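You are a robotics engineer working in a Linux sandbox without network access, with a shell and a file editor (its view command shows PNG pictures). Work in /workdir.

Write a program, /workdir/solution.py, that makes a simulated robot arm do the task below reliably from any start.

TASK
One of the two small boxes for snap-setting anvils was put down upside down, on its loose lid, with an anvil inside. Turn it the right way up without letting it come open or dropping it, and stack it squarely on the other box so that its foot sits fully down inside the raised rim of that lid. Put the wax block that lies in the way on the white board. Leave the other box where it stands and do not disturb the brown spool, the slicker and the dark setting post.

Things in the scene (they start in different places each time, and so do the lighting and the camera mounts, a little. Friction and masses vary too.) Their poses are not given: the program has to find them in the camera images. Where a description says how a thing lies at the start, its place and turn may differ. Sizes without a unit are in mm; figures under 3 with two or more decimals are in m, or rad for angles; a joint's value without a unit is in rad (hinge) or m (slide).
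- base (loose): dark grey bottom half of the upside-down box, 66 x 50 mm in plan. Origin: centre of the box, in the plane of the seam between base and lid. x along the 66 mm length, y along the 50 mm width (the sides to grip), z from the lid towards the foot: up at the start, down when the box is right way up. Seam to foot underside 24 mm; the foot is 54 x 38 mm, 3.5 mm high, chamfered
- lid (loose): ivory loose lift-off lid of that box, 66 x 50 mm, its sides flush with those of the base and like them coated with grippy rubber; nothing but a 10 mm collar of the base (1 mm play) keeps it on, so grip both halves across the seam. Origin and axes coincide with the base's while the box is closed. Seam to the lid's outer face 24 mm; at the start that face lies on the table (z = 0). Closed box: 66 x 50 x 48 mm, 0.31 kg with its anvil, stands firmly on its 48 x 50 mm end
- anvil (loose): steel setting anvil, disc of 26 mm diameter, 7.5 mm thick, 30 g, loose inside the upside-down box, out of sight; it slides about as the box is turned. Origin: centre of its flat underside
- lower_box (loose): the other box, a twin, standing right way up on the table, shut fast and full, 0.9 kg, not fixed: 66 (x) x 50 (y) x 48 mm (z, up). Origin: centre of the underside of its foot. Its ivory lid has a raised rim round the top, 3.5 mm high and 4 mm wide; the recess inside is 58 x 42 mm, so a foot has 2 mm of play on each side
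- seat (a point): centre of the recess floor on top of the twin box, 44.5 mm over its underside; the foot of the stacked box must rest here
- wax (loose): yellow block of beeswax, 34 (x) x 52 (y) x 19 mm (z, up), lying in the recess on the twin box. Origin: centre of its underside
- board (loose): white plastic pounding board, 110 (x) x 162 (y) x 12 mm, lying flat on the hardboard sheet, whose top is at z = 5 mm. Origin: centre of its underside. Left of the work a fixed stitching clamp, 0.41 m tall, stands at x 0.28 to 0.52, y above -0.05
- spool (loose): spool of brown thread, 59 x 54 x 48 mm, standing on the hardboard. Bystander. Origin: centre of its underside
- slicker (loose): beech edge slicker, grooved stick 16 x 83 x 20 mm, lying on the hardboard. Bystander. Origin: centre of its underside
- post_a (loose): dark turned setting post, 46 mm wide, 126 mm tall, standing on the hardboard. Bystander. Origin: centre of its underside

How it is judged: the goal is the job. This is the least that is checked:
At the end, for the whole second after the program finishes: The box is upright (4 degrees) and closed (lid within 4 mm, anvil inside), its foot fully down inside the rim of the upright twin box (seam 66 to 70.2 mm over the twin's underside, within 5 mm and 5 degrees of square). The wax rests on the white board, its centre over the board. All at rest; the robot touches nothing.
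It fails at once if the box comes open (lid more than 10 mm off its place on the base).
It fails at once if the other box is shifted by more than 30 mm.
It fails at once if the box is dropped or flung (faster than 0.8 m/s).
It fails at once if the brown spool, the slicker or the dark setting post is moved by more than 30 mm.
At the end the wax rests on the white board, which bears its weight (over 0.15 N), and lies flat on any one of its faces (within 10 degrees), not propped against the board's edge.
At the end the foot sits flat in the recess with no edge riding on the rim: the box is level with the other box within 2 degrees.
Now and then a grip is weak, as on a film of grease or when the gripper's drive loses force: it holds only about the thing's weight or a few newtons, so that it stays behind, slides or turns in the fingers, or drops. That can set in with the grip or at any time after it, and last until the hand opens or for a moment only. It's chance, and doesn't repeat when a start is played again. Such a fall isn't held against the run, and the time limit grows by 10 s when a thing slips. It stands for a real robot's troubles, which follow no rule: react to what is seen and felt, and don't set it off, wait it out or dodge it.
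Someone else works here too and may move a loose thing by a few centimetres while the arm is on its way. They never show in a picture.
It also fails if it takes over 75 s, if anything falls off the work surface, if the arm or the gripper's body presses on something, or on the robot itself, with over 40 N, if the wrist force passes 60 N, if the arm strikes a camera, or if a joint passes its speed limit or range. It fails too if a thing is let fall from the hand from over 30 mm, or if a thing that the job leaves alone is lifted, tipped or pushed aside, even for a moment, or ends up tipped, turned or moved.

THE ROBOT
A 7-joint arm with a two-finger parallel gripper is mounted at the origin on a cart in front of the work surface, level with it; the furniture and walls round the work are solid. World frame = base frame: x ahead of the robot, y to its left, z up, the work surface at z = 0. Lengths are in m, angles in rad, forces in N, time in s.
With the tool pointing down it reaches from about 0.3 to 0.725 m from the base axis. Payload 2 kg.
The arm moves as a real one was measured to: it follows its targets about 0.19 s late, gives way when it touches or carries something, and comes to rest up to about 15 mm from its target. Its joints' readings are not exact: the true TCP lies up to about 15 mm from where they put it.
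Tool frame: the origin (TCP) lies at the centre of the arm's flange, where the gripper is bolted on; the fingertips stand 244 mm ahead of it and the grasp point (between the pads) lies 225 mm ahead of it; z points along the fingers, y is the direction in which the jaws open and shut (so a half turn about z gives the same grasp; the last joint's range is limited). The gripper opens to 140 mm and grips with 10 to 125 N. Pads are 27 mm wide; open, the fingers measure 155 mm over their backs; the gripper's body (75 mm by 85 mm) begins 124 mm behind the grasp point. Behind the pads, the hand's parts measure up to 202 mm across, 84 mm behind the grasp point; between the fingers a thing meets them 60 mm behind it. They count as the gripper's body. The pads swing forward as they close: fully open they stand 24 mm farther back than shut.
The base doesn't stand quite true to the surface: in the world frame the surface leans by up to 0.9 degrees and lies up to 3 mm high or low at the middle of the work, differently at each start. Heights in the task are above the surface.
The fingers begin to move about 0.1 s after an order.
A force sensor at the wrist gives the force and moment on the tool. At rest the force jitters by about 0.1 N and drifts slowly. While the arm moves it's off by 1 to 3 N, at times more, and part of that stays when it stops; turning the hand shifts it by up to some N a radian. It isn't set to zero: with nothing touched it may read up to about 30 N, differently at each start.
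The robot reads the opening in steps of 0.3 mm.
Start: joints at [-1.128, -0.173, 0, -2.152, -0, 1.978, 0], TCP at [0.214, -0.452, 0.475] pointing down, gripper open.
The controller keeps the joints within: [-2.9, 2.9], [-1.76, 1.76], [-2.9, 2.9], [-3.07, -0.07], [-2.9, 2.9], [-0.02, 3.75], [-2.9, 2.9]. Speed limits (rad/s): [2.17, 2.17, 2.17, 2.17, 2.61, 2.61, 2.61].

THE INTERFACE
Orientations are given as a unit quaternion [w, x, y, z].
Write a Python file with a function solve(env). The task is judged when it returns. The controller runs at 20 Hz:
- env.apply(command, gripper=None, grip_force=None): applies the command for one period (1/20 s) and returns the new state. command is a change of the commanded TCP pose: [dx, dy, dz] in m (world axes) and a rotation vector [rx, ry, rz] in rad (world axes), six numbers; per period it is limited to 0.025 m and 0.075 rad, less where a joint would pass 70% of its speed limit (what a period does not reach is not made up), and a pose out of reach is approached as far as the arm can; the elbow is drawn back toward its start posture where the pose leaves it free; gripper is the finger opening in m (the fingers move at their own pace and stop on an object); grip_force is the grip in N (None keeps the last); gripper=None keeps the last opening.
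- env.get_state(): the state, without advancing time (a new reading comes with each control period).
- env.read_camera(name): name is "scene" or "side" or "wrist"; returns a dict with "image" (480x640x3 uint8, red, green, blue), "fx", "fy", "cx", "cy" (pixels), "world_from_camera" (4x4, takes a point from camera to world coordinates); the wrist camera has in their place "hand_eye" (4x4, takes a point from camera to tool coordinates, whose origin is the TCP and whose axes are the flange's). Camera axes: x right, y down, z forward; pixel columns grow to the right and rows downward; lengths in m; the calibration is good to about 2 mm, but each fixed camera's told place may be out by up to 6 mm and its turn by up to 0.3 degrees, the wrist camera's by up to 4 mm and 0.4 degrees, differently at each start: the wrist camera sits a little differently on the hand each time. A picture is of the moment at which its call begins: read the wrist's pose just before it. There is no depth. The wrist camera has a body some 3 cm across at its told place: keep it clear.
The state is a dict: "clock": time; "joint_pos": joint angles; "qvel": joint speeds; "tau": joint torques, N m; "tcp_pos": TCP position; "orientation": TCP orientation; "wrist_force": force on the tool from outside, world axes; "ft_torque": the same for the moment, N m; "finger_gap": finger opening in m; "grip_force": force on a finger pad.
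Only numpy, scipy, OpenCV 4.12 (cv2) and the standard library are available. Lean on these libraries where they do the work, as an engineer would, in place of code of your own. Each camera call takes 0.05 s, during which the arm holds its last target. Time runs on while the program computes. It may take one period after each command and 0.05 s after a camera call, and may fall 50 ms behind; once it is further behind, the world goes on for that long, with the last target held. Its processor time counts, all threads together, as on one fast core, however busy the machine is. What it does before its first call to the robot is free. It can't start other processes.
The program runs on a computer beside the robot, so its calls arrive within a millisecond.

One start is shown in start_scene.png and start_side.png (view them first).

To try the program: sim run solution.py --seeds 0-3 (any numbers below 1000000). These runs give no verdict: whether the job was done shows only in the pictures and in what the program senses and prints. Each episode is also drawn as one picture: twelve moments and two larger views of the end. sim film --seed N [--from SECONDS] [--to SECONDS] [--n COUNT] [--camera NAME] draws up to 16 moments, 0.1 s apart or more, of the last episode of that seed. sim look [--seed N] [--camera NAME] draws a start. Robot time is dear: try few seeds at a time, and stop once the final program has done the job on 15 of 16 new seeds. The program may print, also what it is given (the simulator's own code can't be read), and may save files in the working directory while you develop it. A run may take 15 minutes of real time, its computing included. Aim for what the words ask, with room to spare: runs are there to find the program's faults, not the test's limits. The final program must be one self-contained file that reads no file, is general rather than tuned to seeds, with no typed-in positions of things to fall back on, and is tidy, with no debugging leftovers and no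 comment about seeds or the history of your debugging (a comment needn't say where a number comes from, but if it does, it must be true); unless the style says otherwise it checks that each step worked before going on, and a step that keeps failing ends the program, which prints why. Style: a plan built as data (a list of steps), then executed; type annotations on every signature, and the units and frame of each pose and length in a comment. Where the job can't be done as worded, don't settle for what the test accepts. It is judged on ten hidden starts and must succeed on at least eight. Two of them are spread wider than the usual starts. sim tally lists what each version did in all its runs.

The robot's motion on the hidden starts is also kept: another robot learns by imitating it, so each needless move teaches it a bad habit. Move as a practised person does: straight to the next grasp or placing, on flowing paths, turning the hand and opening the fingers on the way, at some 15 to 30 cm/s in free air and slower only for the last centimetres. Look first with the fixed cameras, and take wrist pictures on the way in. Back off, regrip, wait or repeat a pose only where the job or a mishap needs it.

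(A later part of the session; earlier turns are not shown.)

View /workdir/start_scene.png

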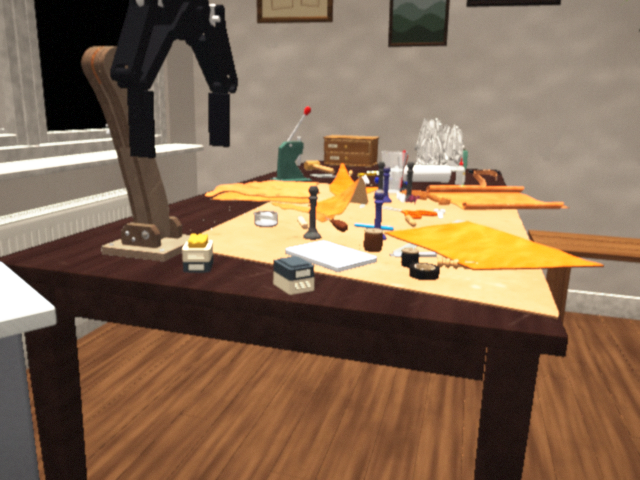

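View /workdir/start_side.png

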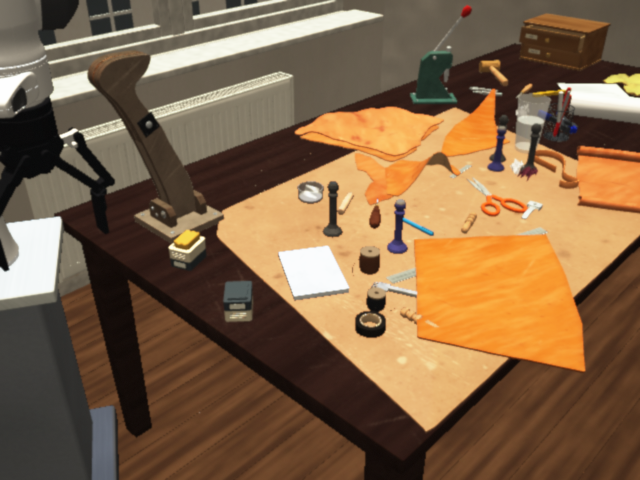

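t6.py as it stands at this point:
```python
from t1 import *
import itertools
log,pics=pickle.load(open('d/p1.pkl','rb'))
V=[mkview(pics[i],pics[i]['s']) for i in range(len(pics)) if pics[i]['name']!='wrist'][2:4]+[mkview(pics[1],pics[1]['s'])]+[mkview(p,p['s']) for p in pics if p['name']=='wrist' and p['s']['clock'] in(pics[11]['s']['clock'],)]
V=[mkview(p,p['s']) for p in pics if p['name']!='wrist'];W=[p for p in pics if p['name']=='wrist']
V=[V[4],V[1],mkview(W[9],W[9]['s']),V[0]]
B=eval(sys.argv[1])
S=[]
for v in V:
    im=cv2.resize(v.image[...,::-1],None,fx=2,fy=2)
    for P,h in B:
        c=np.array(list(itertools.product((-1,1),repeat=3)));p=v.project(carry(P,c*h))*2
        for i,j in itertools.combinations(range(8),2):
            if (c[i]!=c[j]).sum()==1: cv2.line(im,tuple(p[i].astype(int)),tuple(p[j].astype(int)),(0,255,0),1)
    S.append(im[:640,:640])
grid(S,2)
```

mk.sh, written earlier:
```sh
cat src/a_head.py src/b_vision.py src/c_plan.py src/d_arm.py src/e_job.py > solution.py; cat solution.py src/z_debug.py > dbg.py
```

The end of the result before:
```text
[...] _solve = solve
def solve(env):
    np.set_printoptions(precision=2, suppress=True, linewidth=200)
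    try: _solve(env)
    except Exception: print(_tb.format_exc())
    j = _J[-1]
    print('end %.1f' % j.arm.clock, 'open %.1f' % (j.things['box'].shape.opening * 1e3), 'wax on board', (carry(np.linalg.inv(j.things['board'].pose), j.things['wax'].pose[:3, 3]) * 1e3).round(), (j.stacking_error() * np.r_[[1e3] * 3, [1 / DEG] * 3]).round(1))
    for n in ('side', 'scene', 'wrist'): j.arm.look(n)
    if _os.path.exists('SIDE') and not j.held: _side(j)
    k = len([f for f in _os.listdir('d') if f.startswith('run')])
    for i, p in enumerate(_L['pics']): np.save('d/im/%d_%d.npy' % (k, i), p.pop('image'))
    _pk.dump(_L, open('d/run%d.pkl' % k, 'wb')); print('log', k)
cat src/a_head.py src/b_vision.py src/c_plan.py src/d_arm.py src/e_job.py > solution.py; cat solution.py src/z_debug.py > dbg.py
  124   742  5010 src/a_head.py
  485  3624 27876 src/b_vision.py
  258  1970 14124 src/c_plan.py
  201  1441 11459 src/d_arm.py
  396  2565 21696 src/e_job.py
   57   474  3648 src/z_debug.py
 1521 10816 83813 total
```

```bash
cd /workdir; sed -n 170,232p src/b_vision.py; cat st.py; cat fin.py; cat rp.py; sim tally
```

```text

    def likeness(self, points: Array, features: Array) -> Array:
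        """How well world points (..., n, 3) show their features (n): colours, or edges from 5 on."""
        column, row = np.moveaxis(np.rint(self.project(points) / 2).astype(int), -1, 0)
        return self.maps[row.clip(0, self.maps.shape[0] - 1), column.clip(0, self.maps.shape[1] - 1), features]

    def find_edges(self, pixels: Array, normals: Array, colours: Array, reach: float) -> tuple[Array, Array, Array]:
        """Along each normal, the edge between two colours: its offset (pixels), how sure it is, its glare.

        An overexposed face looks larger than it is; glare is the signed share of that shift.
        """
        steps = np.arange(-reach - 3, reach + 3.1, 0.5)
        grid = (pixels[:, None] + steps[:, None] * normals[:, None]).astype(np.float32)
        profile = cv2.remap(self.image, grid, None, cv2.INTER_LINEAR, borderMode=cv2.BORDER_REPLICATE).astype(np.float32)
        strength = np.linalg.norm(profile[:, 8:-4] - profile[:, 4:-8], axis=2)
        peaks = strength * (strength >= cv2.dilate(strength, np.ones((1, 5), np.uint8)))
        rows, maps = np.arange(len(pixels)), colour_maps(profile)
        first, second = maps[rows, :, colours[:, 0]], maps[rows, :, colours[:, 1]]
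        second = np.where(colours[:, 1:] == OTHER, 1 - first, second)
        fitting = (0.25 + 0.75 * first[:, 2:-10]) * (0.25 + 0.75 * second[:, 10:-2])
        best = np.argmax(np.sqrt(peaks) * fitting * np.exp(-0.7 * (steps[6:-6] / reach) ** 2), axis=1)
        light = (profile[rows[:, None], best[:, None] + np.arange(1, 12)] / 255) ** GAMMA
        jump = light[:, -1] - light[:, 0]
        share = np.einsum("ijk,ik->ij", light - light[:, :1], jump) / ((jump ** 2).sum(1, keepdims=True) + 1e-9)
        offset = steps[best + 6] + 2.5 - np.trapezoid(share.clip(0, 1), dx=0.5, axis=1)
        before, after = light[:, 0], light[:, -1]
        glare = (before[:, 1] > 0.97) * (1 + after.mean(1)) - (after[:, 1] > 0.97) * (1 + before.mean(1))
        return offset, (peaks[rows, best] > 10) * np.sqrt(fitting[rows, best]), glare


@dataclass
class Sighting:
    pose: Pose
    error: Array     # covariance of the pose: 3 m, 3 rad, world axes
    support: float   # share of the edges in view that the picture bears out
    coverage: float  # share of the edges that are in view
    opening: float = 0.0  # m by which a box's lid stands off its base
    colour: float = 0.0  # mean likeness of the surface in view to the shape's colours

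    @property
    def quality(self) -> float:
        return self.support * min(self.colour / 0.65, 1.0)


def skin_in_view(shape: Shape, pose: Pose, view: View, blocks: Sequence[Block]) -> tuple[Array, Array]:
    """World points of the shape's surface that the view shows, and their colours."""
    points = carry(pose, shape.skin[:, :3])
    sight = view.eye - points
    facing = np.einsum("ij,ij->i", shape.skin[:, 3:6] @ pose[:3, :3].T, sight) > 0.2 * np.linalg.norm(sight, axis=1)
    seen = facing & view.shows(points, blocks)
    return points[seen], shape.skin[seen, 6].astype(int)


def outline_in_view(shape: Shape, pose: Pose, view: View, blocks: Sequence[Block]) -> tuple[Array, Array]:
    """World points on the shape's edges that the view shows, and the edge feature of each."""
    points, tangents, *_ = shape.edges(carry(np.linalg.inv(pose), view.eye))
    points, ahead = carry(pose, points[::3]), carry(pose, (points + 0.001 * tangents)[::3])
    run = view.project(ahead) - view.project(points)
    seen = view.shows(points, blocks)
    return points[seen], 5 + (np.rint(np.arctan2(run[seen, 1], run[seen, 0]) / (np.pi / 4)).astype(int) + 2) % 4


def sweep(shape: Shape, poses: Sequence[Pose], view: View, span: float, step: float,
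import os;os.environ['OMP_NUM_THREADS']=os.environ['OPENBLAS_NUM_THREADS']='1'
from t1 import *
import t1
from multiprocessing import Pool
U=np.r_[[1e3]*3,[1/DEG]*3];np.set_printoptions(precision=1)
def go(a):
    k,kw=a
    for n,v in kw.items(): setattr(t1,n,v)
    L=pickle.load(open(f'd/run{k}.pkl','rb'));T={};last=None;out=[]
    tr_=[e[0] for e in L['ev'] if e[1]=='release'];t0=tr_[1];tend=[p['t'] for p in L['pics'] if p['name']=='side'][-1]
    def rep(eye):
        tw,bx=T['twin'].pose,T['box'].pose
        if (eye-tw[:3,3])@tw[:3,0]>0: tw=tw@make_pose([0,0,0],about('z',np.pi))
        if bx[:3,0]@tw[:3,0]<0: bx=bx@make_pose([0,0,0],about('z',np.pi))
        rel=np.linalg.inv(tw)@bx;d=difference(STACKED,rel);e=carry(rel,np.array([-.033,0,.0205]))-[-.033,0,-.024]
        return '%5.1f %5.1f %5.1f p%5.1f ez%5.1f'%(*d[:3]*1e3,d[4]/DEG,e[2]*1e3)
    for i,p in enumerate(L['pics']):
        if p['name']!='wrist' or p['t']<t0: continue
        us=[u for u in L['upd'] if u['pic']==i]
        if not us: continue
        v=View(np.load(f'd/im/{k}_{i}.npy'),p['lens'],p['pose'],p['tool'],p['blocks'])
        if p['t']>tr_[-1] and not out or p['t']>tend and len(out)==1: out.append(rep(eye))
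        for u in us:
            tr=T.setdefault(u['name'],Track(BOX,u['before'],u['name']=='box'))
            if u['grip'] is not None and tr.grip is None: tr.attach(v.tool)
            if u['grip'] is None and tr.grip is not None: tr.detach(last)
        for tr in T.values(): tr.predict(v.tool)
        for u in us: T[u['name']].update(v,[b for n,o in T.items() if n!=u['name'] for b in o.blocks()])
        last=v.tool
        if p['t']<tend: eye=v.eye
    out.append(rep(eye));return '%3d  '%k+'  |  '.join(out)
if __name__=='__main__':
  with Pool(4) as P:
    for kw in eval(sys.argv[1]):
        print(kw);print('\n'.join(P.map(go,[(k,kw) for k in eval(sys.argv[2])])))
from t1 import *
S=[]
for k in sys.argv[1:]:
    L=pickle.load(open(f'd/run{k}.pkl','rb'));n=len(L['pics']);tw=[u for u in L['upd'] if u['name']=='twin'][-1]['pose'];c=tw[:3,3]+[0,0,.024]
    tr=[e[0] for e in L['ev'] if e[1]=='release'][-1];j=max(i for i,p in enumerate(L['pics']) if p['t']<tr)
    for i,z in((j,3),(j+1,3),(n-1,3),(n-3,5),(n-2,6)):
        p=L['pics'][i];v=View(np.load(f'd/im/{k}_{i}.npy'),p['lens'],p['pose'],p['tool'],[])
        im=cv2.resize(cv2.getRectSubPix(v.image[...,::-1].copy(),(360//z,480//z),tuple(map(float,v.project(c)))),(360,480),interpolation=cv2.INTER_CUBIC);cv2.putText(im,'%s %.2f'%(k,p['t']),(5,20),0,.7,(0,255,0),2);S.append(im)
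grid(S,5)
from t1 import *
import t1
k=sys.argv[1];t0,t9=map(float,sys.argv[2:4]);n=int(sys.argv[4]) if len(sys.argv)>4 else 1;only=sys.argv[5].split(',') if len(sys.argv)>5 else None
L=pickle.load(open(f'd/run{k}.pkl','rb'));SH=dict(box=BOX,twin=BOX,wax=WAX,board=BOARD);T={};U=np.r_[[1e3]*3,[1/DEG]*3];np.set_printoptions(precision=1)
F=[];_s=t1.sight
def sg(*a,**kw): r=_s(*a,**kw);F.append(r);return r
t1.sight=sg;S=[];last=None
for i,p in enumerate(L['pics']):
    if p['name']!='wrist' or p['t']>t9: continue
    v=View(p['image'] if 'image' in p else np.load(f'd/im/{k}_{i}.npy'),p['lens'],p['pose'],p['tool'],p['blocks']);us=[u for u in L['upd'] if u['pic']==i];it=[]
    for u in us:
        tr=T.setdefault(u['name'],Track(SH[u['name']],u['before'],u['name']=='box'))
        if u['grip'] is not None and tr.grip is None: tr.attach(v.tool)
        if u['grip'] is None and tr.grip is not None: tr.detach(v.tool if last is None else last);tr.pose=u['before']
    for tr in T.values(): tr.predict(v.tool)
    for u in us:
        tr=T[u['name']];F.clear();t=time.process_time()
        bl=T['box'].blocks() if u['name']=='twin' and 'box' in T and T['box'].grip is not None else u['blocks']
        tr.update(v,bl);t=time.process_time()-t
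        if only and u['name'] not in only: continue
        it.append((tr.shape,tr.pose,bl));P=tr.pose if tr.grip is None else tr.grip
        if p['t']>=t0: print('%.2f %5s m%d'%(p['t'],u['name'],tr.misses),P[:3,3]*1e3,'%.0fms'%(t*1e3),' | '.join('%s q%.2f v%.2f o%.1f'%((difference(tr.pose,f.pose)*U)[:3 if len(F)>1 else 6],f.quality,f.coverage,f.opening*1e3) for f in F))
    if p['t']>=t0 and it:
        im=draw(v,it,2,240,(310,250));cv2.putText(im,'%.2f'%p['t'],(5,20),0,.7,(255,255,255),2);S.append(im)
    last=v.tool
grid(S[::n][:16],4)
if 'twin' in T and 'box' in T:
    rel=np.linalg.inv(T['twin'].pose)@T['box'].pose
    if rel[0,0]<0: rel=rel@make_pose([0,0,0],about('z',np.pi))
    print('stack',difference(STACKED,rel)*U)
versions 1-2: 8 runs
version 3, p1.py: 1 runs, on seeds 1; peak wrist force 1 N, highest fall 0 mm, largest shift of a thing to be left alone 0 mm
version 4, dbg.py: 1 runs, on seeds 1; peak wrist force 5 N, highest fall 0 mm, largest shift of a thing to be left alone 0 mm
version 5, dbg.py: 1 runs, on seeds 1; peak wrist force 0 N, highest fall 0 mm, largest shift of a thing to be left alone 0 mm
version 6, dbg.py: 1 runs, on seeds 1; peak wrist force 7 N, highest fall 0 mm, largest shift of a thing to be left alone 0 mm
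version 7, p2.py: 1 runs, on seeds 1; peak wrist force 13 N, highest fall 1 mm, largest shift of a thing to be left alone 0 mm
version 8, p2.py: 1 runs, on seeds 1; peak wrist force 6 N, highest fall 0 mm, largest shift of a thing to be left alone 0 mm
version 9, p2.py: 1 runs, on seeds 1; peak wrist force 8 N, highest fall 0 mm, largest shift of a thing to be left alone 0 mm
version 10, p2.py: 1 runs, on seeds 1; peak wrist force 21 N, highest fall 1 mm, largest shift of a thing to be left alone 0 mm
version 11, dbg.py: 5 runs, on seeds 0-2,4,6; peak wrist force 17 N, highest fall 3 mm, largest shift of a thing to be left alone 0 mm
version 12, p3.py: 1 runs, on seeds 6; peak wrist force 6 N, highest fall 1 mm, largest shift of a thing to be left alone 0 mm
version 13, dbg.py: 3 runs, on seeds 0,3,6; peak wrist force 11 N, highest fall 3 mm, largest shift of a thing to be left alone 1 mm
version 14, dbg.py: 3 runs, on seeds 5-7; peak wrist force 8 N, highest fall 4 mm, largest shift of a thing to be left alone 0 mm
The program as it stands hasn't run.
```

```bash
cd /workdir; cat t1.py | head -30; sh mk.sh; python3 st.py "[dict(LW=30,LW2=3),dict(LW=15,LW2=3)]" "3,4,5,7,9,10,11,12,13"; nproc
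```

```text
import pickle,time,sys
exec(open('src/a_head.py').read()+open('src/b_vision.py').read()+open('src/c_plan.py').read()+open('src/d_arm.py').read())
np.set_printoptions(precision=2,suppress=True,linewidth=170)
def mkview(c,s,he=None):
    tool=make_pose(s['tcp_pos'],Rotation.from_quat(s['orientation'],scalar_first=True).as_matrix())
    pose=c['world_from_camera'] if 'world_from_camera' in c else tool@(c['hand_eye'] if he is None else he)
    return View(c['image'],np.array([c[k] for k in('fx','fy','cx','cy')]),pose,tool,moved(tool,gripper_blocks(s['finger_gap'])))
def draw(view,items,k=3,size=200,centre=None):
    im=cv2.resize(view.image[...,::-1],None,fx=k,fy=k,interpolation=cv2.INTER_CUBIC)
    for shape,pose,bl in items:
        ed=shape.edges if hasattr(shape,'edges') else shape
        p=carry(pose,ed(carry(np.linalg.inv(pose),view.eye))[0]);ok=view.shows(p,bl)
        for q,o in zip(view.project(p),ok): cv2.circle(im,tuple(int(v) for v in np.rint((q+.5)*k-.5)),1,(0,255,0) if o else (0,0,255),-1)
    c=view.project(items[0][1][:3,3]) if centre is None else np.array(centre)
    return cv2.getRectSubPix(im,(size*k,size*k),tuple(map(float,c*k)))
def grid(S,n,f='m.png'):
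    S=list(S)+[S[0]*0]*(-len(S)%n);cv2.imwrite(f,np.vstack([np.hstack(S[i:i+n]) for i in range(0,len(S),n)]))
def waxon(p): return [(p@make_pose([0,0,-.03]),WAX.size+[.003,.003,.001])]
if __name__=='__main__':
  S=[]
  for k in range(8):
    o=pickle.load(open(f'd/st{k}.pkl','rb'));t=time.process_time()
    V=[mkview(o[n],o['s']) for n in('side','scene')]
    tw=search(BOX,V[0],[make_pose([*p[:2],.024],DOWN) for p in colour_patches(V[0],YELLOW,.058)[:4]],np.pi,waxon)
    bx=search(BOX,V[0],[make_pose([*p[:2],.024]) for p in colour_patches(V[0],GREY,.042)[:5]],np.pi,lambda p:moved(tw.pose,[BOX.block])+waxon(tw.pose))
    bd=search(BOARD,V[0],[make_pose([*p[:2],.011]) for p in colour_patches(V[0],WHITE,.017)[:2]],np.pi)
    t1=time.process_time();po=find_posts(V)
    print(k,'%.2f %.2f'%(t1-t,time.process_time()-t1),[len(colour_patches(V[0],c,.04)) for c in(YELLOW,GREY,WHITE)])
    for r in(tw,bx,bd): print('   ',r.pose[:3,3]*1e3,'%.0f'%(heading(r.pose[:3,0])/DEG),'%.2f %.2f %.2f'%(r.support,r.coverage,r.colour))

{'LW': 30, 'LW2': 3}
  3    1.9  -0.5  -0.4 p  0.5 ez -0.1  |    0.2   0.6  -0.0 p -0.4 ez -0.2
  4    0.3  -0.5  -1.5 p  0.8 ez -1.1  |    0.9  -0.2  -1.1 p  0.9 ez -0.6
  5    3.7  -1.4  -0.9 p  1.2 ez -0.2  |    2.2  -1.0  -1.6 p  1.4 ez -0.9
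  7    1.9   0.2  -0.6 p  0.8 ez -0.1  |    1.2   0.2  -0.5 p  0.1 ez -0.5
  9   -0.6  -1.8  -1.1 p  0.7 ez -0.7  |    0.1  -1.5  -0.5 p  0.1 ez -0.5  |   -0.9  -2.4  -1.2 p -0.3 ez -1.3
 10   -2.0  -0.4  -1.9 p -0.6 ez -2.2  |   -2.2  -0.2  -1.0 p  0.5 ez -0.7  |   -1.7  -0.8  -0.2 p -0.1 ez -0.3
 11    0.7   0.1  -1.0 p  0.7 ez -0.6  |    0.5   0.4  -1.5 p  0.8 ez -1.0  |    1.6   2.2  -2.1 p -0.2 ez -2.2
 12   -0.7  -0.4  -1.2 p  0.8 ez -0.8  |   -2.2  -0.0  -1.7 p  0.7 ez -1.3  |   -1.1   0.1  -1.0 p -0.2 ez -1.1
 13   -2.5  -0.7  -2.5 p  0.5 ez -2.3  |   -1.9  -0.3  -2.3 p -1.6 ez -3.2  |   -2.1  -0.4  -1.6 p -1.2 ez -2.3
{'LW': 15, 'LW2': 3}
  3    1.9  -0.5  -0.4 p  0.5 ez -0.1  |    0.4   0.6   0.1 p -0.4 ez -0.1
  4   -0.1  -0.4  -1.7 p  0.7 ez -1.3  |    0.6  -0.2  -1.3 p  0.9 ez -0.8
  5    4.0  -1.5  -0.7 p  1.2 ez -0.0  |    2.3  -1.0  -1.6 p  1.3 ez -0.8
  7    1.9   0.2  -0.5 p  0.8 ez -0.1  |    1.1   0.1  -0.5 p  0.0 ez -0.5
  9   -0.1  -1.8  -0.9 p  0.7 ez -0.5  |    0.2  -1.5  -0.4 p -0.0 ez -0.4  |   -0.9  -2.4  -1.2 p -0.3 ez -1.4
 10   -2.0  -0.4  -1.9 p -0.6 ez -2.2  |   -2.1  -0.2  -0.9 p  0.3 ez -0.7  |   -1.7  -0.8  -0.2 p -0.1 ez -0.3
 11    0.2   0.1  -1.1 p  0.6 ez -0.8  |    0.3   0.4  -1.5 p  0.8 ez -1.1  |    1.8   1.9  -1.8 p -0.2 ez -1.9
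 12   -0.8  -0.4  -1.1 p  0.7 ez -0.7  |   -2.1  -0.0  -1.5 p  0.6 ez -1.2  |   -1.1   0.1  -1.0 p -0.2 ez -1.1
 13   -2.2  -0.7  -2.4 p  0.5 ez -2.1  |   -1.6  -0.3  -2.1 p -1.5 ez -3.0  |   -2.1  -0.3  -1.5 p -1.1 ez -2.2
4
```

```bash
cd /workdir; cat > mo.py <<'E'
from t1 import *
for k in eval(sys.argv[1]):
    L=pickle.load(open(f'd/run{k}.pkl','rb'));tr=[e[0] for e in L['ev'] if e[1]=='release'][-1]
    T=[t for t in L['tick'] if tr-1.0<t['t']<=tr+.01]
    u=[u for u in L['upd'] if u['name']=='box' and L['pics'][u['pic']]['t']<tr][-1];P=u['pose'];eye=L['pics'][u['pic']]['pose'][:3,3]
    ax=P[:3,0]*np.sign((P[:3,3]-eye)@P[:3,0]);ay=np.cross(UP,ax);foot=P[:3,3]-UP*.024
    F0=np.mean([t['F'] for t in T[:6]],0);M0=np.mean([t['M'] for t in T[:6]],0)
    print(k,'tilt %.0f'%(T[-1]['hand'][4]/DEG))
    for t in T[-4:]:
        F=t['F']-F0;M=t['M']-M0;o=tool_pose(t['hand'])[:3,3];Mf=M+np.cross(o-foot,F)
        print('   %.2f'%t['t'],np.array([F@ax,F@ay,F[2]]),'cop %.0f %.0f'%(-Mf@ay/F[2]*1e3,Mf@ax/F[2]*1e3))
E
python3 mo.py "3,4,5,7,9,10,11,12,13"
```

```text
3 tilt -58
   22.57 [0.8  0.52 1.55] cop -18 23
   22.62 [0.72 1.65 4.28] cop 65 21
   22.68 [0.82 1.17 2.58] cop -18 33
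   22.73 [0.84 0.92 2.87] cop 29 38
4 tilt -48
   26.34 [-0.95 -0.34  1.61] cop 42 -49
   26.39 [-1.15 -0.17  2.23] cop -35 -71
   26.49 [-3.52 -1.55  5.45] cop 29 -26
   26.54 [-3.16 -2.21  4.92] cop 53 -32
5 tilt -58
   26.43 [-1.14  1.56  1.66] cop 206 -8
   26.48 [-1.2   1.68  3.09] cop 150 -21
   26.52 [-1.45  1.25  3.32] cop 143 7
   26.62 [-1.41  1.86  5.68] cop 58 10
7 tilt -58
   26.13 [-0.46  0.28  0.24] cop 690 -40
   26.18 [-0.69  0.97  1.41] cop 208 62
   26.28 [-0.95  1.95  4.22] cop 133 21
   26.33 [-0.92  1.86  4.91] cop 100 12
9 tilt -58
   27.39 [-0.76  0.23  2.58] cop 93 -13
   27.44 [-1.08  0.31  3.65] cop 59 1
   27.49 [-1.14  0.41  4.07] cop 67 4
   27.54 [-1.37  0.92  5.05] cop 61 1
10 tilt -51
   32.38 [-1.65  0.36  1.21] cop 203 -6
   32.43 [-1.45  0.84  2.08] cop 125 11
   32.53 [-2.88  2.2   5.18] cop 123 21
   32.58 [-2.59  1.78  4.71] cop 117 37
11 tilt -48
   33.23 [-1.7  -1.09  2.37] cop 65 -86
   33.27 [-0.68 -0.46  1.46] cop 96 -135
   33.33 [-2.38 -0.81  5.4 ] cop 84 -14
   33.42 [-1.93 -1.15  5.23] cop 45 -17
12 tilt -52
   23.77 [-0.68  0.19  0.34] cop 361 17
   23.82 [-4.11  2.37  6.69] cop 74 46
   23.87 [-2.95  2.93  5.3 ] cop 52 65
   23.92 [-2.3   1.75  3.9 ] cop 20 47
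13 tilt -57
   26.07 [-1.58  0.65  2.48] cop 91 -5
   26.17 [-1.91  0.66  3.64] cop 86 19
   26.22 [-1.83  0.95  4.32] cop 67 8
   26.27 [-2.24  0.59  5.56] cop 59 23
```

```bash
cd /workdir; cat tk.py; python3 tk.py 9 25.9 27.6 2; python3 tk.py 13 24.6 26.3 2;  python3 tk.py 5 25.0 26.7 2
```

```text
import pickle,numpy as np,sys
np.set_printoptions(precision=1,suppress=True,linewidth=220);U=np.r_[[1e3]*3,[57.3]*3]
n,a,b,s=sys.argv[1],float(sys.argv[2]),float(sys.argv[3]),int(sys.argv[4])
L=pickle.load(open(f'd/run{n}.pkl','rb'));print('log',n)
f=lambda v:' '.join('%6.1f'%x for x in v)
for k in [k for k in L['tick'] if a<k['t']<b][::s]: print('%.2f'%k['t'],f(k['ref']*U),'|',f((k['hand']-k['exp'])*U),'|',f(k['trim']*U),'|',f(k['push']),'| %.1f %.0f'%(k['gap']*1e3,k['gf']))
log 9
25.94  500.4 -446.0   77.8   39.3  -57.5    0.6 |   -1.3    3.5    1.6   -0.9    0.1    1.4 |    1.0  -14.3  -12.8   -0.8   -2.7    3.4 |   -0.1   -0.2   -0.2 | 45.5 100
26.04  500.4 -446.0   77.8   39.3  -57.5    0.6 |   -1.3    3.6    1.2   -0.9    0.1    1.3 |    1.0  -14.5  -13.0   -0.8   -2.7    3.4 |   -0.2   -0.1   -0.1 | 45.5 100
26.14  500.4 -446.0   77.8   39.3  -57.5    0.7 |   -1.3    3.2    1.0   -0.8    0.1    1.2 |    0.9  -14.7  -13.1   -0.9   -2.8    3.4 |   -0.1   -0.5   -0.2 | 45.5 100
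26.29  500.5 -446.0   77.7   39.2  -57.5    0.7 |   -1.3    2.5    1.1   -0.6    0.0    0.9 |    0.9  -14.9  -13.3   -0.9   -2.8    3.3 |    0.1   -0.3   -0.1 | 45.5 100
26.39  500.5 -446.0   77.7   39.2  -57.5    0.7 |   -1.3    2.4    1.2   -0.5    0.0    0.8 |    1.0  -15.0  -13.4   -1.0   -2.9    3.3 |   -0.1   -0.2   -0.4 | 45.5 100
26.49  500.5 -446.0   77.7   39.2  -57.5    0.7 |   -1.0    2.2    1.1   -0.3    0.0    0.7 |    1.0  -15.2  -13.6   -1.0   -2.9    3.3 |   -0.2   -0.1   -0.3 | 45.5 100
26.64  500.6 -445.9   77.0   39.2  -57.5    0.7 |   -0.7    2.0    0.8   -0.2    0.0    0.5 |    1.0  -15.3  -13.7   -1.0   -2.9    3.2 |    0.1    0.2   -0.1 | 45.5 100
26.74  500.6 -445.9   75.0   39.1  -57.5    0.7 |   -0.7    1.8    0.9   -0.1    0.0    0.4 |    0.9  -15.4  -13.8   -1.1   -3.0    3.2 |    0.2    0.3    0.4 | 45.5 100
26.84  500.6 -445.9   72.5   39.1  -57.5    0.7 |   -0.9    1.5    1.1   -0.1    0.0    0.4 |    0.9  -15.5  -13.9   -1.1   -3.0    3.2 |   -0.4    0.2    1.0 | 45.5 100
26.99  500.6 -445.9   70.0   39.1  -57.5    0.7 |   -0.9    1.5    0.8   -0.3    0.0    0.5 |    0.9  -15.6  -14.1   -1.1   -3.0    3.2 |   -0.1   -0.1   -0.2 | 45.5 100
27.09  500.6 -445.9   68.0   39.1  -57.5    0.7 |   -0.8    1.9    0.4   -0.5    0.0    0.7 |    0.9  -15.6  -14.1   -1.1   -3.0    3.2 |   -0.1   -0.1    0.3 | 45.5 100
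27.19  500.6 -445.9   65.5   39.1  -57.5    0.7 |   -0.5    1.8    0.6   -0.6    0.0    0.8 |    0.9  -15.8  -14.2   -1.2   -3.0    3.2 |    0.3   -0.2    0.1 | 45.5 100
27.34  500.6 -446.0   63.0   39.2  -57.5    0.7 |   -0.6    1.8    3.2   -0.7   -0.2    0.8 |    1.0  -15.9  -14.4   -1.2   -3.1    3.2 |   -0.3   -0.6    2.1 | 45.5 100
27.44  500.5 -446.0   61.0   39.2  -57.5    0.6 |   -0.6    1.8    5.0   -0.8   -0.3    0.8 |    1.0  -16.0  -14.7   -1.2   -3.1    3.2 |   -0.9   -0.3    3.2 | 45.5 100
27.54  500.6 -446.0   63.7   39.2  -57.5    0.7 |   -0.6    1.8    5.9   -0.8   -0.4    0.8 |    1.0  -16.0  -14.9   -1.3   -3.1    3.2 |   -1.3   -0.1    4.7 | 45.5 100
log 13
24.62  499.7 -447.5   85.8   40.6  -56.8   -0.6 |   -0.3   -1.3   -3.7   -0.3    0.2    0.1 |   -2.1   -0.4    1.7    0.1   -0.0   -0.2 |    0.2   -1.3   -0.9 | 45.5 100
24.77  499.5 -447.1   82.5   40.4  -56.9   -0.4 |   -0.1   -1.2   -1.9   -0.2    0.1   -0.2 |   -2.0   -0.4    2.0    0.1   -0.0   -0.2 |   -0.7    0.3   -1.0 | 45.5 100
24.87  499.4 -446.8   81.8   40.3  -56.9   -0.2 |    0.0   -1.0   -0.4    0.0    0.3   -0.3 |   -1.9   -0.4    2.1    0.1   -0.0   -0.1 |    0.5    0.5   -0.1 | 45.5 100
24.97  499.4 -446.6   80.6   40.3  -56.9   -0.2 |   -0.0    0.3    0.6    0.3    0.4   -0.4 |   -1.9   -0.4    2.0    0.2   -0.0   -0.1 |    1.0    0.6    0.5 | 45.5 100
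25.12  499.4 -446.6   79.0   40.1  -56.9   -0.1 |    0.0    2.0    1.4    0.3    0.3   -0.1 |   -2.0   -0.7    1.7    0.2   -0.1   -0.1 |    1.0    0.6    1.2 | 45.5 100
25.22  499.3 -446.6   78.9   40.1  -56.9   -0.0 |   -0.7    1.9    0.6    0.2    0.1    0.1 |   -2.1   -1.0    1.4    0.2   -0.1   -0.2 |    0.8    1.5    0.6 | 45.5 100
25.32  499.3 -446.6   78.9   40.0  -56.9   -0.0 |   -1.6    1.1   -0.2    0.1    0.0    0.1 |   -2.1   -1.1    1.3    0.2   -0.1   -0.2 |    0.0    0.1    0.8 | 45.5 100
25.47  499.3 -446.7   78.9   40.0  -56.9    0.1 |   -1.1    0.3    0.0   -0.0    0.1    0.1 |   -1.9   -1.2    1.3    0.2   -0.1   -0.2 |    0.2    0.3    0.1 | 45.5 100
25.57  499.3 -446.7   77.1   39.9  -56.9    0.1 |   -0.1    0.6    0.7    0.0    0.1    0.1 |   -1.8   -1.2    1.2    0.2   -0.1   -0.2 |    0.1   -0.0   -0.2 | 45.5 100
25.67  499.3 -446.7   75.1   39.9  -56.9    0.1 |    0.3    0.8    1.3    0.2    0.1   -0.0 |   -1.9   -1.2    1.1    0.2   -0.1   -0.2 |   -0.2   -0.1    0.0 | 45.5 100
25.82  499.3 -446.7   72.1   39.8  -56.9    0.2 |   -0.1    0.4    1.1    0.3    0.1   -0.1 |   -2.0   -1.3    0.8    0.2   -0.1   -0.3 |    0.4   -0.4    0.2 | 45.5 100
25.92  499.3 -446.8   70.1   39.8  -56.9    0.2 |   -0.6    0.4    0.5    0.0   -0.0    0.0 |   -2.0   -1.3    0.6    0.3   -0.1   -0.3 |   -0.1   -0.9    1.5 | 45.5 100
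26.02  499.3 -446.8   68.1   39.8  -56.9    0.2 |   -0.6    0.3    2.7    0.1   -0.2   -0.0 |   -1.9   -1.3    0.5    0.3   -0.1   -0.3 |   -0.7   -0.4    1.3 | 45.5 100
26.17  499.3 -446.8   65.0   39.7  -56.9    0.2 |   -0.5    0.4    5.6    0.3   -0.3   -0.2 |   -1.8   -1.3    0.1    0.2   -0.1   -0.3 |   -1.8   -0.5    3.5 | 45.5 100
26.27  499.3 -446.8   67.8   39.8  -56.9    0.2 |   -0.6    0.4    6.1    0.4   -0.4   -0.2 |   -1.9   -1.2    1.1    0.2   -0.1   -0.2 |   -2.1   -0.6    5.0 | 45.5 100
log 5
25.02  485.6 -397.3   80.0   32.7  -57.8    0.1 |    2.4    5.2    0.9    0.6    0.2   -0.0 |    2.8   -4.1   -3.3   -0.7    0.8    0.7 |   -0.1   -0.7   -0.0 | 45.8 102
25.12  485.6 -397.3   80.0   32.7  -57.8    0.1 |    1.7    3.8    1.8    0.3   -0.1   -0.0 |    2.4   -4.5   -3.5   -0.7    0.7    0.6 |    1.2   -0.4    0.4 | 45.8 102
25.27  485.7 -397.3   79.2   32.7  -57.8    0.1 |   -1.3   -0.4    2.6   -0.3   -0.4   -0.0 |    2.5   -4.7   -3.6   -0.7    0.8    0.6 |    0.2    0.1    0.2 | 45.8 102
25.38  485.7 -397.3   78.2   32.7  -57.8    0.1 |   -3.8   -0.9    1.6   -0.2   -0.1    0.1 |    2.8   -4.7   -3.8   -0.7    0.8    0.7 |   -0.4   -0.8    0.2 | 45.8 102
25.48  485.7 -397.3   78.2   32.7  -57.8    0.1 |   -4.1    1.1    0.5   -0.1    0.3    0.4 |    3.3   -4.6   -4.0   -0.8    0.8    0.7 |   -1.1    0.2   -0.6 | 45.8 102
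25.62  485.8 -397.3   78.2   32.7  -57.9    0.1 |    0.8    3.4   -0.3   -0.7    0.4    1.1 |    3.3   -4.7   -4.1   -0.8    0.7    0.6 |    0.2   -0.1   -0.6 | 45.8 102
25.73  485.8 -397.3   78.1   32.7  -57.9    0.1 |    2.6    4.2    0.2   -0.6    0.3    0.9 |    3.0   -5.0   -4.2   -0.8    0.7    0.6 |    0.4    0.4   -0.3 | 45.8 102
25.82  485.8 -397.3   78.1   32.7  -57.9    0.1 |    2.1    3.0    1.2   -0.8    0.0    0.9 |    2.5   -5.4   -4.4   -0.8    0.6    0.6 |    0.8   -0.1    0.1 | 45.8 102
25.98  485.9 -397.3   75.6   32.7  -57.9    0.1 |   -0.8   -1.1    2.2   -1.3   -0.3    0.9 |    2.5   -5.5   -4.5   -0.9    0.6    0.6 |    0.3   -0.1    0.7 | 45.8 102
26.07  485.9 -397.3   73.6   32.7  -57.9    0.2 |   -2.1   -2.1    2.9   -1.4   -0.3    0.9 |    2.7   -5.4   -4.7   -1.0    0.6    0.7 |    0.2    0.1    0.8 | 45.8 102
26.18  485.9 -397.3   71.1   32.7  -57.9    0.2 |   -2.9   -0.2    1.7   -0.9    0.1    0.9 |    3.1   -5.2   -4.9   -1.0    0.6    0.8 |   -0.8   -0.1    1.3 | 45.8 102
26.32  486.0 -397.2   68.6   32.7  -57.9    0.1 |    0.0    1.7    1.3   -0.5    0.3    0.8 |    3.1   -5.3   -5.1   -1.0    0.5    0.8 |   -2.9   -0.6    1.9 | 45.8 102
26.43  486.0 -397.2   66.6   32.7  -57.9    0.1 |   -0.0    1.4    3.3   -0.5    0.2    0.7 |    3.0   -5.4   -5.4   -1.1    0.5    0.7 |   -2.9    0.7    1.4 | 45.8 102
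26.52  486.0 -397.2   64.1   32.7  -57.9    0.1 |   -0.2    1.4    5.0   -0.5   -0.1    0.7 |    2.9   -5.4   -5.9   -1.1    0.5    0.7 |   -1.6    0.6    3.0 | 45.8 102
```

```bash
cd /workdir; cat t5.py; python3 - <<'E'
import pickle,numpy as np
np.set_printoptions(precision=0,suppress=True)
for k in range(14):
    try: L=pickle.load(open(f'd/run{k}.pkl','rb'))
    except Exception: continue
    o={}
    for u in L['upd']:
        if u['name'] not in o and u['misses']==0: o[u['name']]=np.r_[u['pose'][:2,3]*1e3,np.degrees(np.arctan2(u['pose'][1,0],u['pose'][0,0]))%180]
    print(k,o)
E
```

View /workdir/start_scene.png

```text
from t1 import *
for k in range(8):
    o=pickle.load(open(f'd/st{k}.pkl','rb'));v=mkview(o['wrist'],o['s']);he=calibrate_camera(v,o['s']['finger_gap']);print((he-o['wrist']['hand_eye'])[:3,3]*1e3)
rng=np.random.default_rng(0);start=np.array([.214,-.452,.25,-1.128,0,0]);posts=np.array([[.76,-.14],[.86,-.21]])
def rp():
    y=rng.uniform(-.5,-.14);return np.array([.44+(-.2-y)*.38+rng.uniform(-.025,.035),y,.024])
C=[]
for i in range(60):
    while 1:
        a,b=rp(),rp()
        if np.linalg.norm(a-b)>.09:break
    ya,yb=rng.uniform(10,95,2)
    box=make_pose(a,about('z',ya*DEG));tw=make_pose(b,about('z',yb*DEG)@DOWN);bd=make_pose([rng.uniform(.58,.73),rng.uniform(-.16,.02),.011],about('z',rng.uniform(70,130)*DEG))
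    t=time.process_time();st,c=plan_turning(box,tw,posts,start);sw,cw=plan_wax(tw@make_pose([0,0,-.03]),bd,[],posts,start,np.r_[a,st[0].azimuth,st[0].tilt,0]);t=time.process_time()-t
    print(a[:2],'%2.0f'%ya,b[:2],'%2.0f'%yb,'| %.1f'%c,' '.join('%4.0f/%3.0f'%(s.azimuth/DEG,s.tilt/DEG) for s in st),'%.2f'%np.hypot(*st[1].spot),'| %.1f'%cw,bd[:2,3],' '.join('%4.0f/%3.0f'%(s.azimuth/DEG,s.tilt/DEG) for s in sw),'t%.2f'%t)
0 {'twin': array([ 468., -257.,   50.]), 'wax': array([ 471., -252.,   50.]), 'board': array([604., -69., 118.])}
1 {'twin': array([ 468., -257.,   50.])}
2 {'twin': array([ 468., -257.,   50.]), 'box': array([ 526., -448.,   73.])}
3 {'twin': array([ 472., -254.,   50.]), 'wax': array([ 469., -255.,   50.]), 'board': array([608., -65., 119.]), 'box': array([ 537., -443.,   73.])}
4 {'twin': array([ 544., -467.,   80.]), 'wax': array([ 548., -461.,   80.]), 'board': array([654.,  -5., 125.]), 'box': array([ 446., -282.,   49.])}
5 {'twin': array([ 506., -392.,   33.]), 'wax': array([ 515., -385.,   33.]), 'board': array([607., -44.,  88.]), 'box': array([ 490., -274.,   28.])}
6 {'twin': array([ 527., -433.,   40.]), 'wax': array([ 529., -429.,   40.]), 'board': array([ 714., -132.,  112.]), 'box': array([ 428., -160.,   54.])}
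7 {'twin': array([ 531., -436.,   42.]), 'wax': array([ 542., -430.,   42.]), 'board': array([ 638., -172.,   86.]), 'box': array([ 493., -339.,   21.])}
8 {'box': array([ 419., -191.,   55.]), 'twin': array([ 527., -433.,   40.])}
9 {'twin': array([ 525., -432.,   40.]), 'wax': array([ 529., -429.,   40.]), 'board': array([ 714., -128.,  112.]), 'box': array([ 420., -185.,   54.])}
10 {'twin': array([ 435., -237.,   37.]), 'wax': array([ 442., -229.,   36.]), 'board': array([ 678., -108.,  125.]), 'box': array([ 519., -441.,   60.])}
11 {'twin': array([ 544., -466.,   80.]), 'wax': array([ 549., -461.,   79.]), 'board': array([645.,   7., 125.]), 'box': array([ 446., -282.,   49.])}
12 {'twin': array([ 493., -234.,   33.]), 'wax': array([ 500., -227.,   33.]), 'board': array([ 679., -116.,   91.]), 'box': array([ 517., -446.,   50.])}
13 {'twin': array([ 525., -433.,   40.]), 'wax': array([ 529., -429.,   40.]), 'board': array([ 714., -127.,  112.]), 'box': array([ 415., -183.,   54.])}
```

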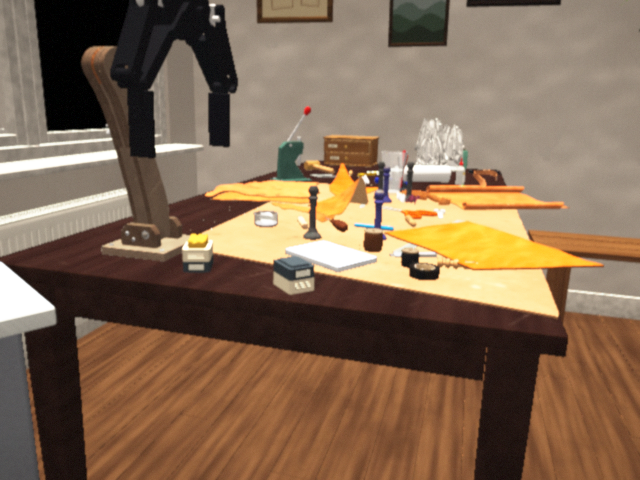

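```bash
cd /workdir; cat > t6.py <<'E'
import os;os.environ['OMP_NUM_THREADS']=os.environ['OPENBLAS_NUM_THREADS']='1'
from t1 import *
from multiprocessing import Pool
start=np.array([.214,-.452,.25,-1.128,0,0]);posts=np.array([[.76,-.14],[.86,-.21]])
def clear(H,gap=.075):
    j,miss=postures(H);frames=arm_frames(j);balls=gripper_balls(gap)
    c=np.einsum("nij,kj->nki", frames[:, -1, :3, :3], balls[:, :3]) + frames[:, -1:, :3, 3]
    elbow, wrist = frames[:, 3, :3, 3], frames[:, 5, :3, 3]
    limb = [elbow + s * (wrist - elbow) for s in (0.25, 0.5, 0.75, 1.0)]+[frames[:, -1, :3, 3] - b * frames[:, -1, :3, 2] for b in (0.06, 0.13)]
    c = np.concatenate([c, np.stack(limb, 1)], 1);r = np.r_[balls[:, 3], [0.065] * 4, 0.05, 0.05]
    return np.min([(distance_to(b,c)-r).min(1) for b in CLAMP],0),np.minimum(j-JOINT_LOW,JOINT_HIGH-j).min(1),miss
def go(i):
    rng=np.random.default_rng(i)
    def rp():
        y=rng.uniform(-.5,-.14);return np.array([.44+(-.2-y)*.33+rng.uniform(-.035,.045),y,.024])
    while 1:
        a,b=rp(),rp()
        if np.linalg.norm(a-b)>.09:break
    ya,yb=rng.uniform(5,100,2)
    box=make_pose(a,about('z',ya*DEG));tw=make_pose(b,about('z',yb*DEG)@DOWN);bd=make_pose([rng.uniform(.58,.73),rng.uniform(-.18,.02),.011],about('z',rng.uniform(70,130)*DEG))
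    st,c=plan_turning(box,tw,posts,start);sw,cw=plan_wax(tw@make_pose([0,0,-.03]),bd,[],posts,start,np.r_[a,st[0].azimuth,st[0].tilt,0])
    sp=a+[*st[1].spot,.009]
    P=[start[:3],b+[0,0,.05],carry(bd,np.array([*sw[1].spot,.034])),a+[0,0,.01],sp,sp,b+[0,0,.05]]
    H=[start]+[np.r_[p,s.azimuth,s.tilt,0] for p,s in zip(P[1:],sw+st)]
    out=[];ends=clear(np.array(H))
    for n,(u,v) in enumerate(zip(H,H[1:])):
        s=np.linspace(0,1,15)[:,None];arc=2 if n==5 else 1
        h=u+s**[arc,arc,1,1,1,1]*(v-u);h[:,2]+=(0.04 if n!=4 else 0)*np.minimum(1,6*np.minimum(s,1-s))[:,0];k=clear(h);out.append([k[0].min(),k[1].min(),k[2].max()])
    out=np.array(out)
    return i,c,cw,ends[0].min(),out[:,0].min(),out[:,0].argmin(),out[:,1].min(),out[:,2].max(),a[:2],ya,b[:2],yb,' '.join('%4.0f/%3.0f'%(s.azimuth/DEG,s.tilt/DEG) for s in sw+st)
if __name__=='__main__':
  with Pool(4) as P: R=P.map(go,range(400))
  for r in sorted(R,key=lambda r:r[4])[:25]: print('%d c%.1f %.1f end %.3f mid %.3f seg%d jm %.2f miss %.3f'%r[:8],*r[8:9],'%.0f'%r[9],r[10],'%.0f'%r[11],r[12])
  print(np.sort([r[6] for r in R])[:20],np.sort([r[7] for r in R])[-10:]*1e3,np.sort([r[1] for r in R])[-20:],np.sort([r[2] for r in R])[-20:])
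E
python3 t6.py
```

```text
158 c26.9 7.7 end 0.015 mid -0.044 seg4 jm 0.00 miss 0.012 [ 0.45 -0.15] 76 [ 0.48 -0.29] 99  -81/ 18  -81/ 18 -104/ 45   -4/-45   -4/ 40   99/-50
147 c17.2 6.0 end -0.006 mid -0.042 seg3 jm 0.17 miss 0.000 [ 0.45 -0.14] 79 [ 0.47 -0.27] 32 -148/ 18 -118/ 18 -101/ 45   19/-45   19/ 32   32/-58
183 c24.0 5.9 end -0.000 mid -0.031 seg3 jm 0.25 miss 0.000 [ 0.46 -0.16] 78 [ 0.43 -0.25] 76 -104/ 18 -134/ 18 -102/ 45   18/-45   18/ 32   76/-58
6 c11.7 20.9 end 0.002 mid -0.023 seg4 jm 0.05 miss 0.000 [ 0.44 -0.14] 70 [ 0.45 -0.26] 17   17/  9  -13/  9 -110/ 45   10/-45   10/ 32   17/-58
5 c7.1 3.7 end 0.035 mid -0.022 seg3 jm 0.37 miss 0.000 [ 0.47 -0.21] 10 [ 0.47 -0.31] 41 -139/  0 -139/  0 -170/ 50   10/-40   10/ 32   41/-58
333 c8.8 5.9 end 0.007 mid -0.018 seg3 jm 0.32 miss 0.000 [ 0.46 -0.17] 97 [ 0.5 -0.3] 64 -116/ 18  -86/ 18  -83/ 50   17/-40   17/ 32   64/-58
18 c10.5 10.8 end 0.009 mid -0.016 seg4 jm 0.04 miss 0.000 [ 0.43 -0.15] 50 [ 0.47 -0.27] 17 -163/ 18 -133/ 18 -130/ 45   10/-45   10/ 32   17/-58
57 c10.4 5.4 end 0.011 mid -0.016 seg4 jm 0.14 miss 0.000 [ 0.47 -0.16] 12 [ 0.49 -0.3 ] 29 -151/ 18 -121/ 18 -168/ 45   12/-45   12/ 32   29/-58
50 c7.2 4.7 end 0.035 mid -0.015 seg3 jm 0.38 miss 0.000 [ 0.48 -0.22] 27 [ 0.52 -0.3 ] 66 -114/ 18 -114/ 18 -153/ 50    7/-40    7/ 32   66/-58
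375 c10.0 9.0 end 0.010 mid -0.015 seg3 jm 0.33 miss 0.000 [ 0.47 -0.17] 70 [ 0.46 -0.32] 92  -88/ 18  -58/ 18 -110/ 50   10/-40   10/ 40   92/-50
317 c9.3 4.4 end 0.024 mid -0.014 seg3 jm 0.19 miss 0.000 [ 0.46 -0.18] 25 [ 0.44 -0.29] 63 -117/ 18 -117/ 18 -155/ 50    5/-40    5/ 32   63/-58
398 c6.1 3.9 end 0.045 mid -0.012 seg3 jm 0.29 miss 0.000 [ 0.45 -0.21] 66 [ 0.49 -0.34] 34 -146/  0 -146/  0 -114/ 50    6/-40    6/ 32   34/-58
111 c8.1 28.2 end -0.006 mid -0.011 seg1 jm 0.42 miss 0.000 [ 0.5  -0.44] 78 [ 0.5  -0.32] 15   15/  9   45/  9   78/ 45   38/-45   38/ 36   15/-54
350 c8.2 3.1 end 0.014 mid -0.011 seg3 jm 0.22 miss 0.000 [ 0.43 -0.18] 75 [ 0.49 -0.31] 74 -106/  0 -106/  0 -105/ 50   15/-40   15/ 32   74/-58
59 c5.7 27.7 end -0.003 mid -0.008 seg1 jm 0.61 miss 0.000 [ 0.5  -0.29] 23 [ 0.52 -0.46] 20   20/ 18   20/ 18 -157/ 58 -137/-32 -137/ 36   20/-54
268 c7.6 5.8 end 0.026 mid -0.007 seg3 jm 0.20 miss 0.000 [ 0.46 -0.18] 27 [ 0.45 -0.3 ] 39 -141/ 18 -111/ 18 -153/ 50    7/-40    7/ 36   39/-54
17 c6.9 5.6 end 0.035 mid -0.005 seg3 jm 0.16 miss 0.000 [ 0.42 -0.2 ] 25 [ 0.47 -0.3 ] 42 -138/ 18 -108/ 18 -155/ 54    5/-36    5/ 32   42/-58
15 c7.7 5.1 end 0.045 mid -0.005 seg3 jm 0.24 miss 0.038 [ 0.49 -0.25] 59 [ 0.47 -0.38] 19 -161/  9 -131/  9 -121/ 45   -1/-45   -1/ 32   19/-58
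165 c6.9 25.2 end -0.002 mid -0.002 seg2 jm 0.31 miss 0.000 [ 0.5  -0.33] 87 [ 0.49 -0.22] 16   16/ 18  -14/ 18  -93/ 45    7/-45    7/ 36   16/-54
35 c6.9 26.0 end -0.002 mid -0.002 seg1 jm 0.11 miss 0.000 [ 0.5  -0.38] 14 [ 0.47 -0.16] 5    5/  9  -25/  9 -166/ 58 -166/-32 -166/ 36    5/-54
368 c4.7 24.5 end -0.002 mid -0.002 seg1 jm 0.39 miss 0.000 [ 0.51 -0.38] 57 [ 0.47 -0.28] 22 -158/ 18 -128/ 18 -123/ 58 -123/-32 -123/ 36   22/-54
338 c7.7 5.0 end 0.032 mid -0.001 seg3 jm 0.39 miss 0.000 [ 0.49 -0.23] 87 [ 0.5  -0.33] 21 -159/ 18 -129/ 18  -93/ 50    7/-40    7/ 32   21/-58
217 c28.9 24.3 end -0.001 mid -0.001 seg2 jm 0.27 miss 0.000 [ 0.54 -0.38] 91 [ 0.48 -0.26] 5    5/  0  -25/  0   91/ 45   71/-45   71/ 36    5/-54
143 c8.2 13.6 end 0.011 mid -0.001 seg3 jm 0.35 miss 0.000 [ 0.49 -0.25] 48 [ 0.47 -0.36] 17 -163/ 18 -133/ 18 -132/ 45    8/-45    8/ 32   17/-58
134 c8.2 6.2 end 0.018 mid -0.001 seg3 jm 0.25 miss 0.000 [ 0.43 -0.15] 34 [ 0.5 -0.3] 81  -99/ 18  -99/ 18 -146/ 54   14/-36   14/ 36   81/-54
[0.   0.   0.   0.   0.   0.01 0.03 0.04 0.05 0.05 0.06 0.07 0.08 0.09 0.1  0.1  0.1  0.11 0.12 0.12] [20.57 21.9  32.96 33.   35.08 37.56 47.61 53.8  58.43 64.14] [23.43 23.99 24.84 25.78 25.97 26.9  27.53 28.35 28.87 29.17 30.8  31.71 32.3  32.45 32.94 33.1  35.64 46.89 52.97 56.8 ] [19.48 19.53 19.74 20.15 20.53 20.64 20.94 21.25 21.64 23.01 23.18 23.6  24.25 24.51 25.22 25.25 26.05 27.7  27.81 28.19]
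```

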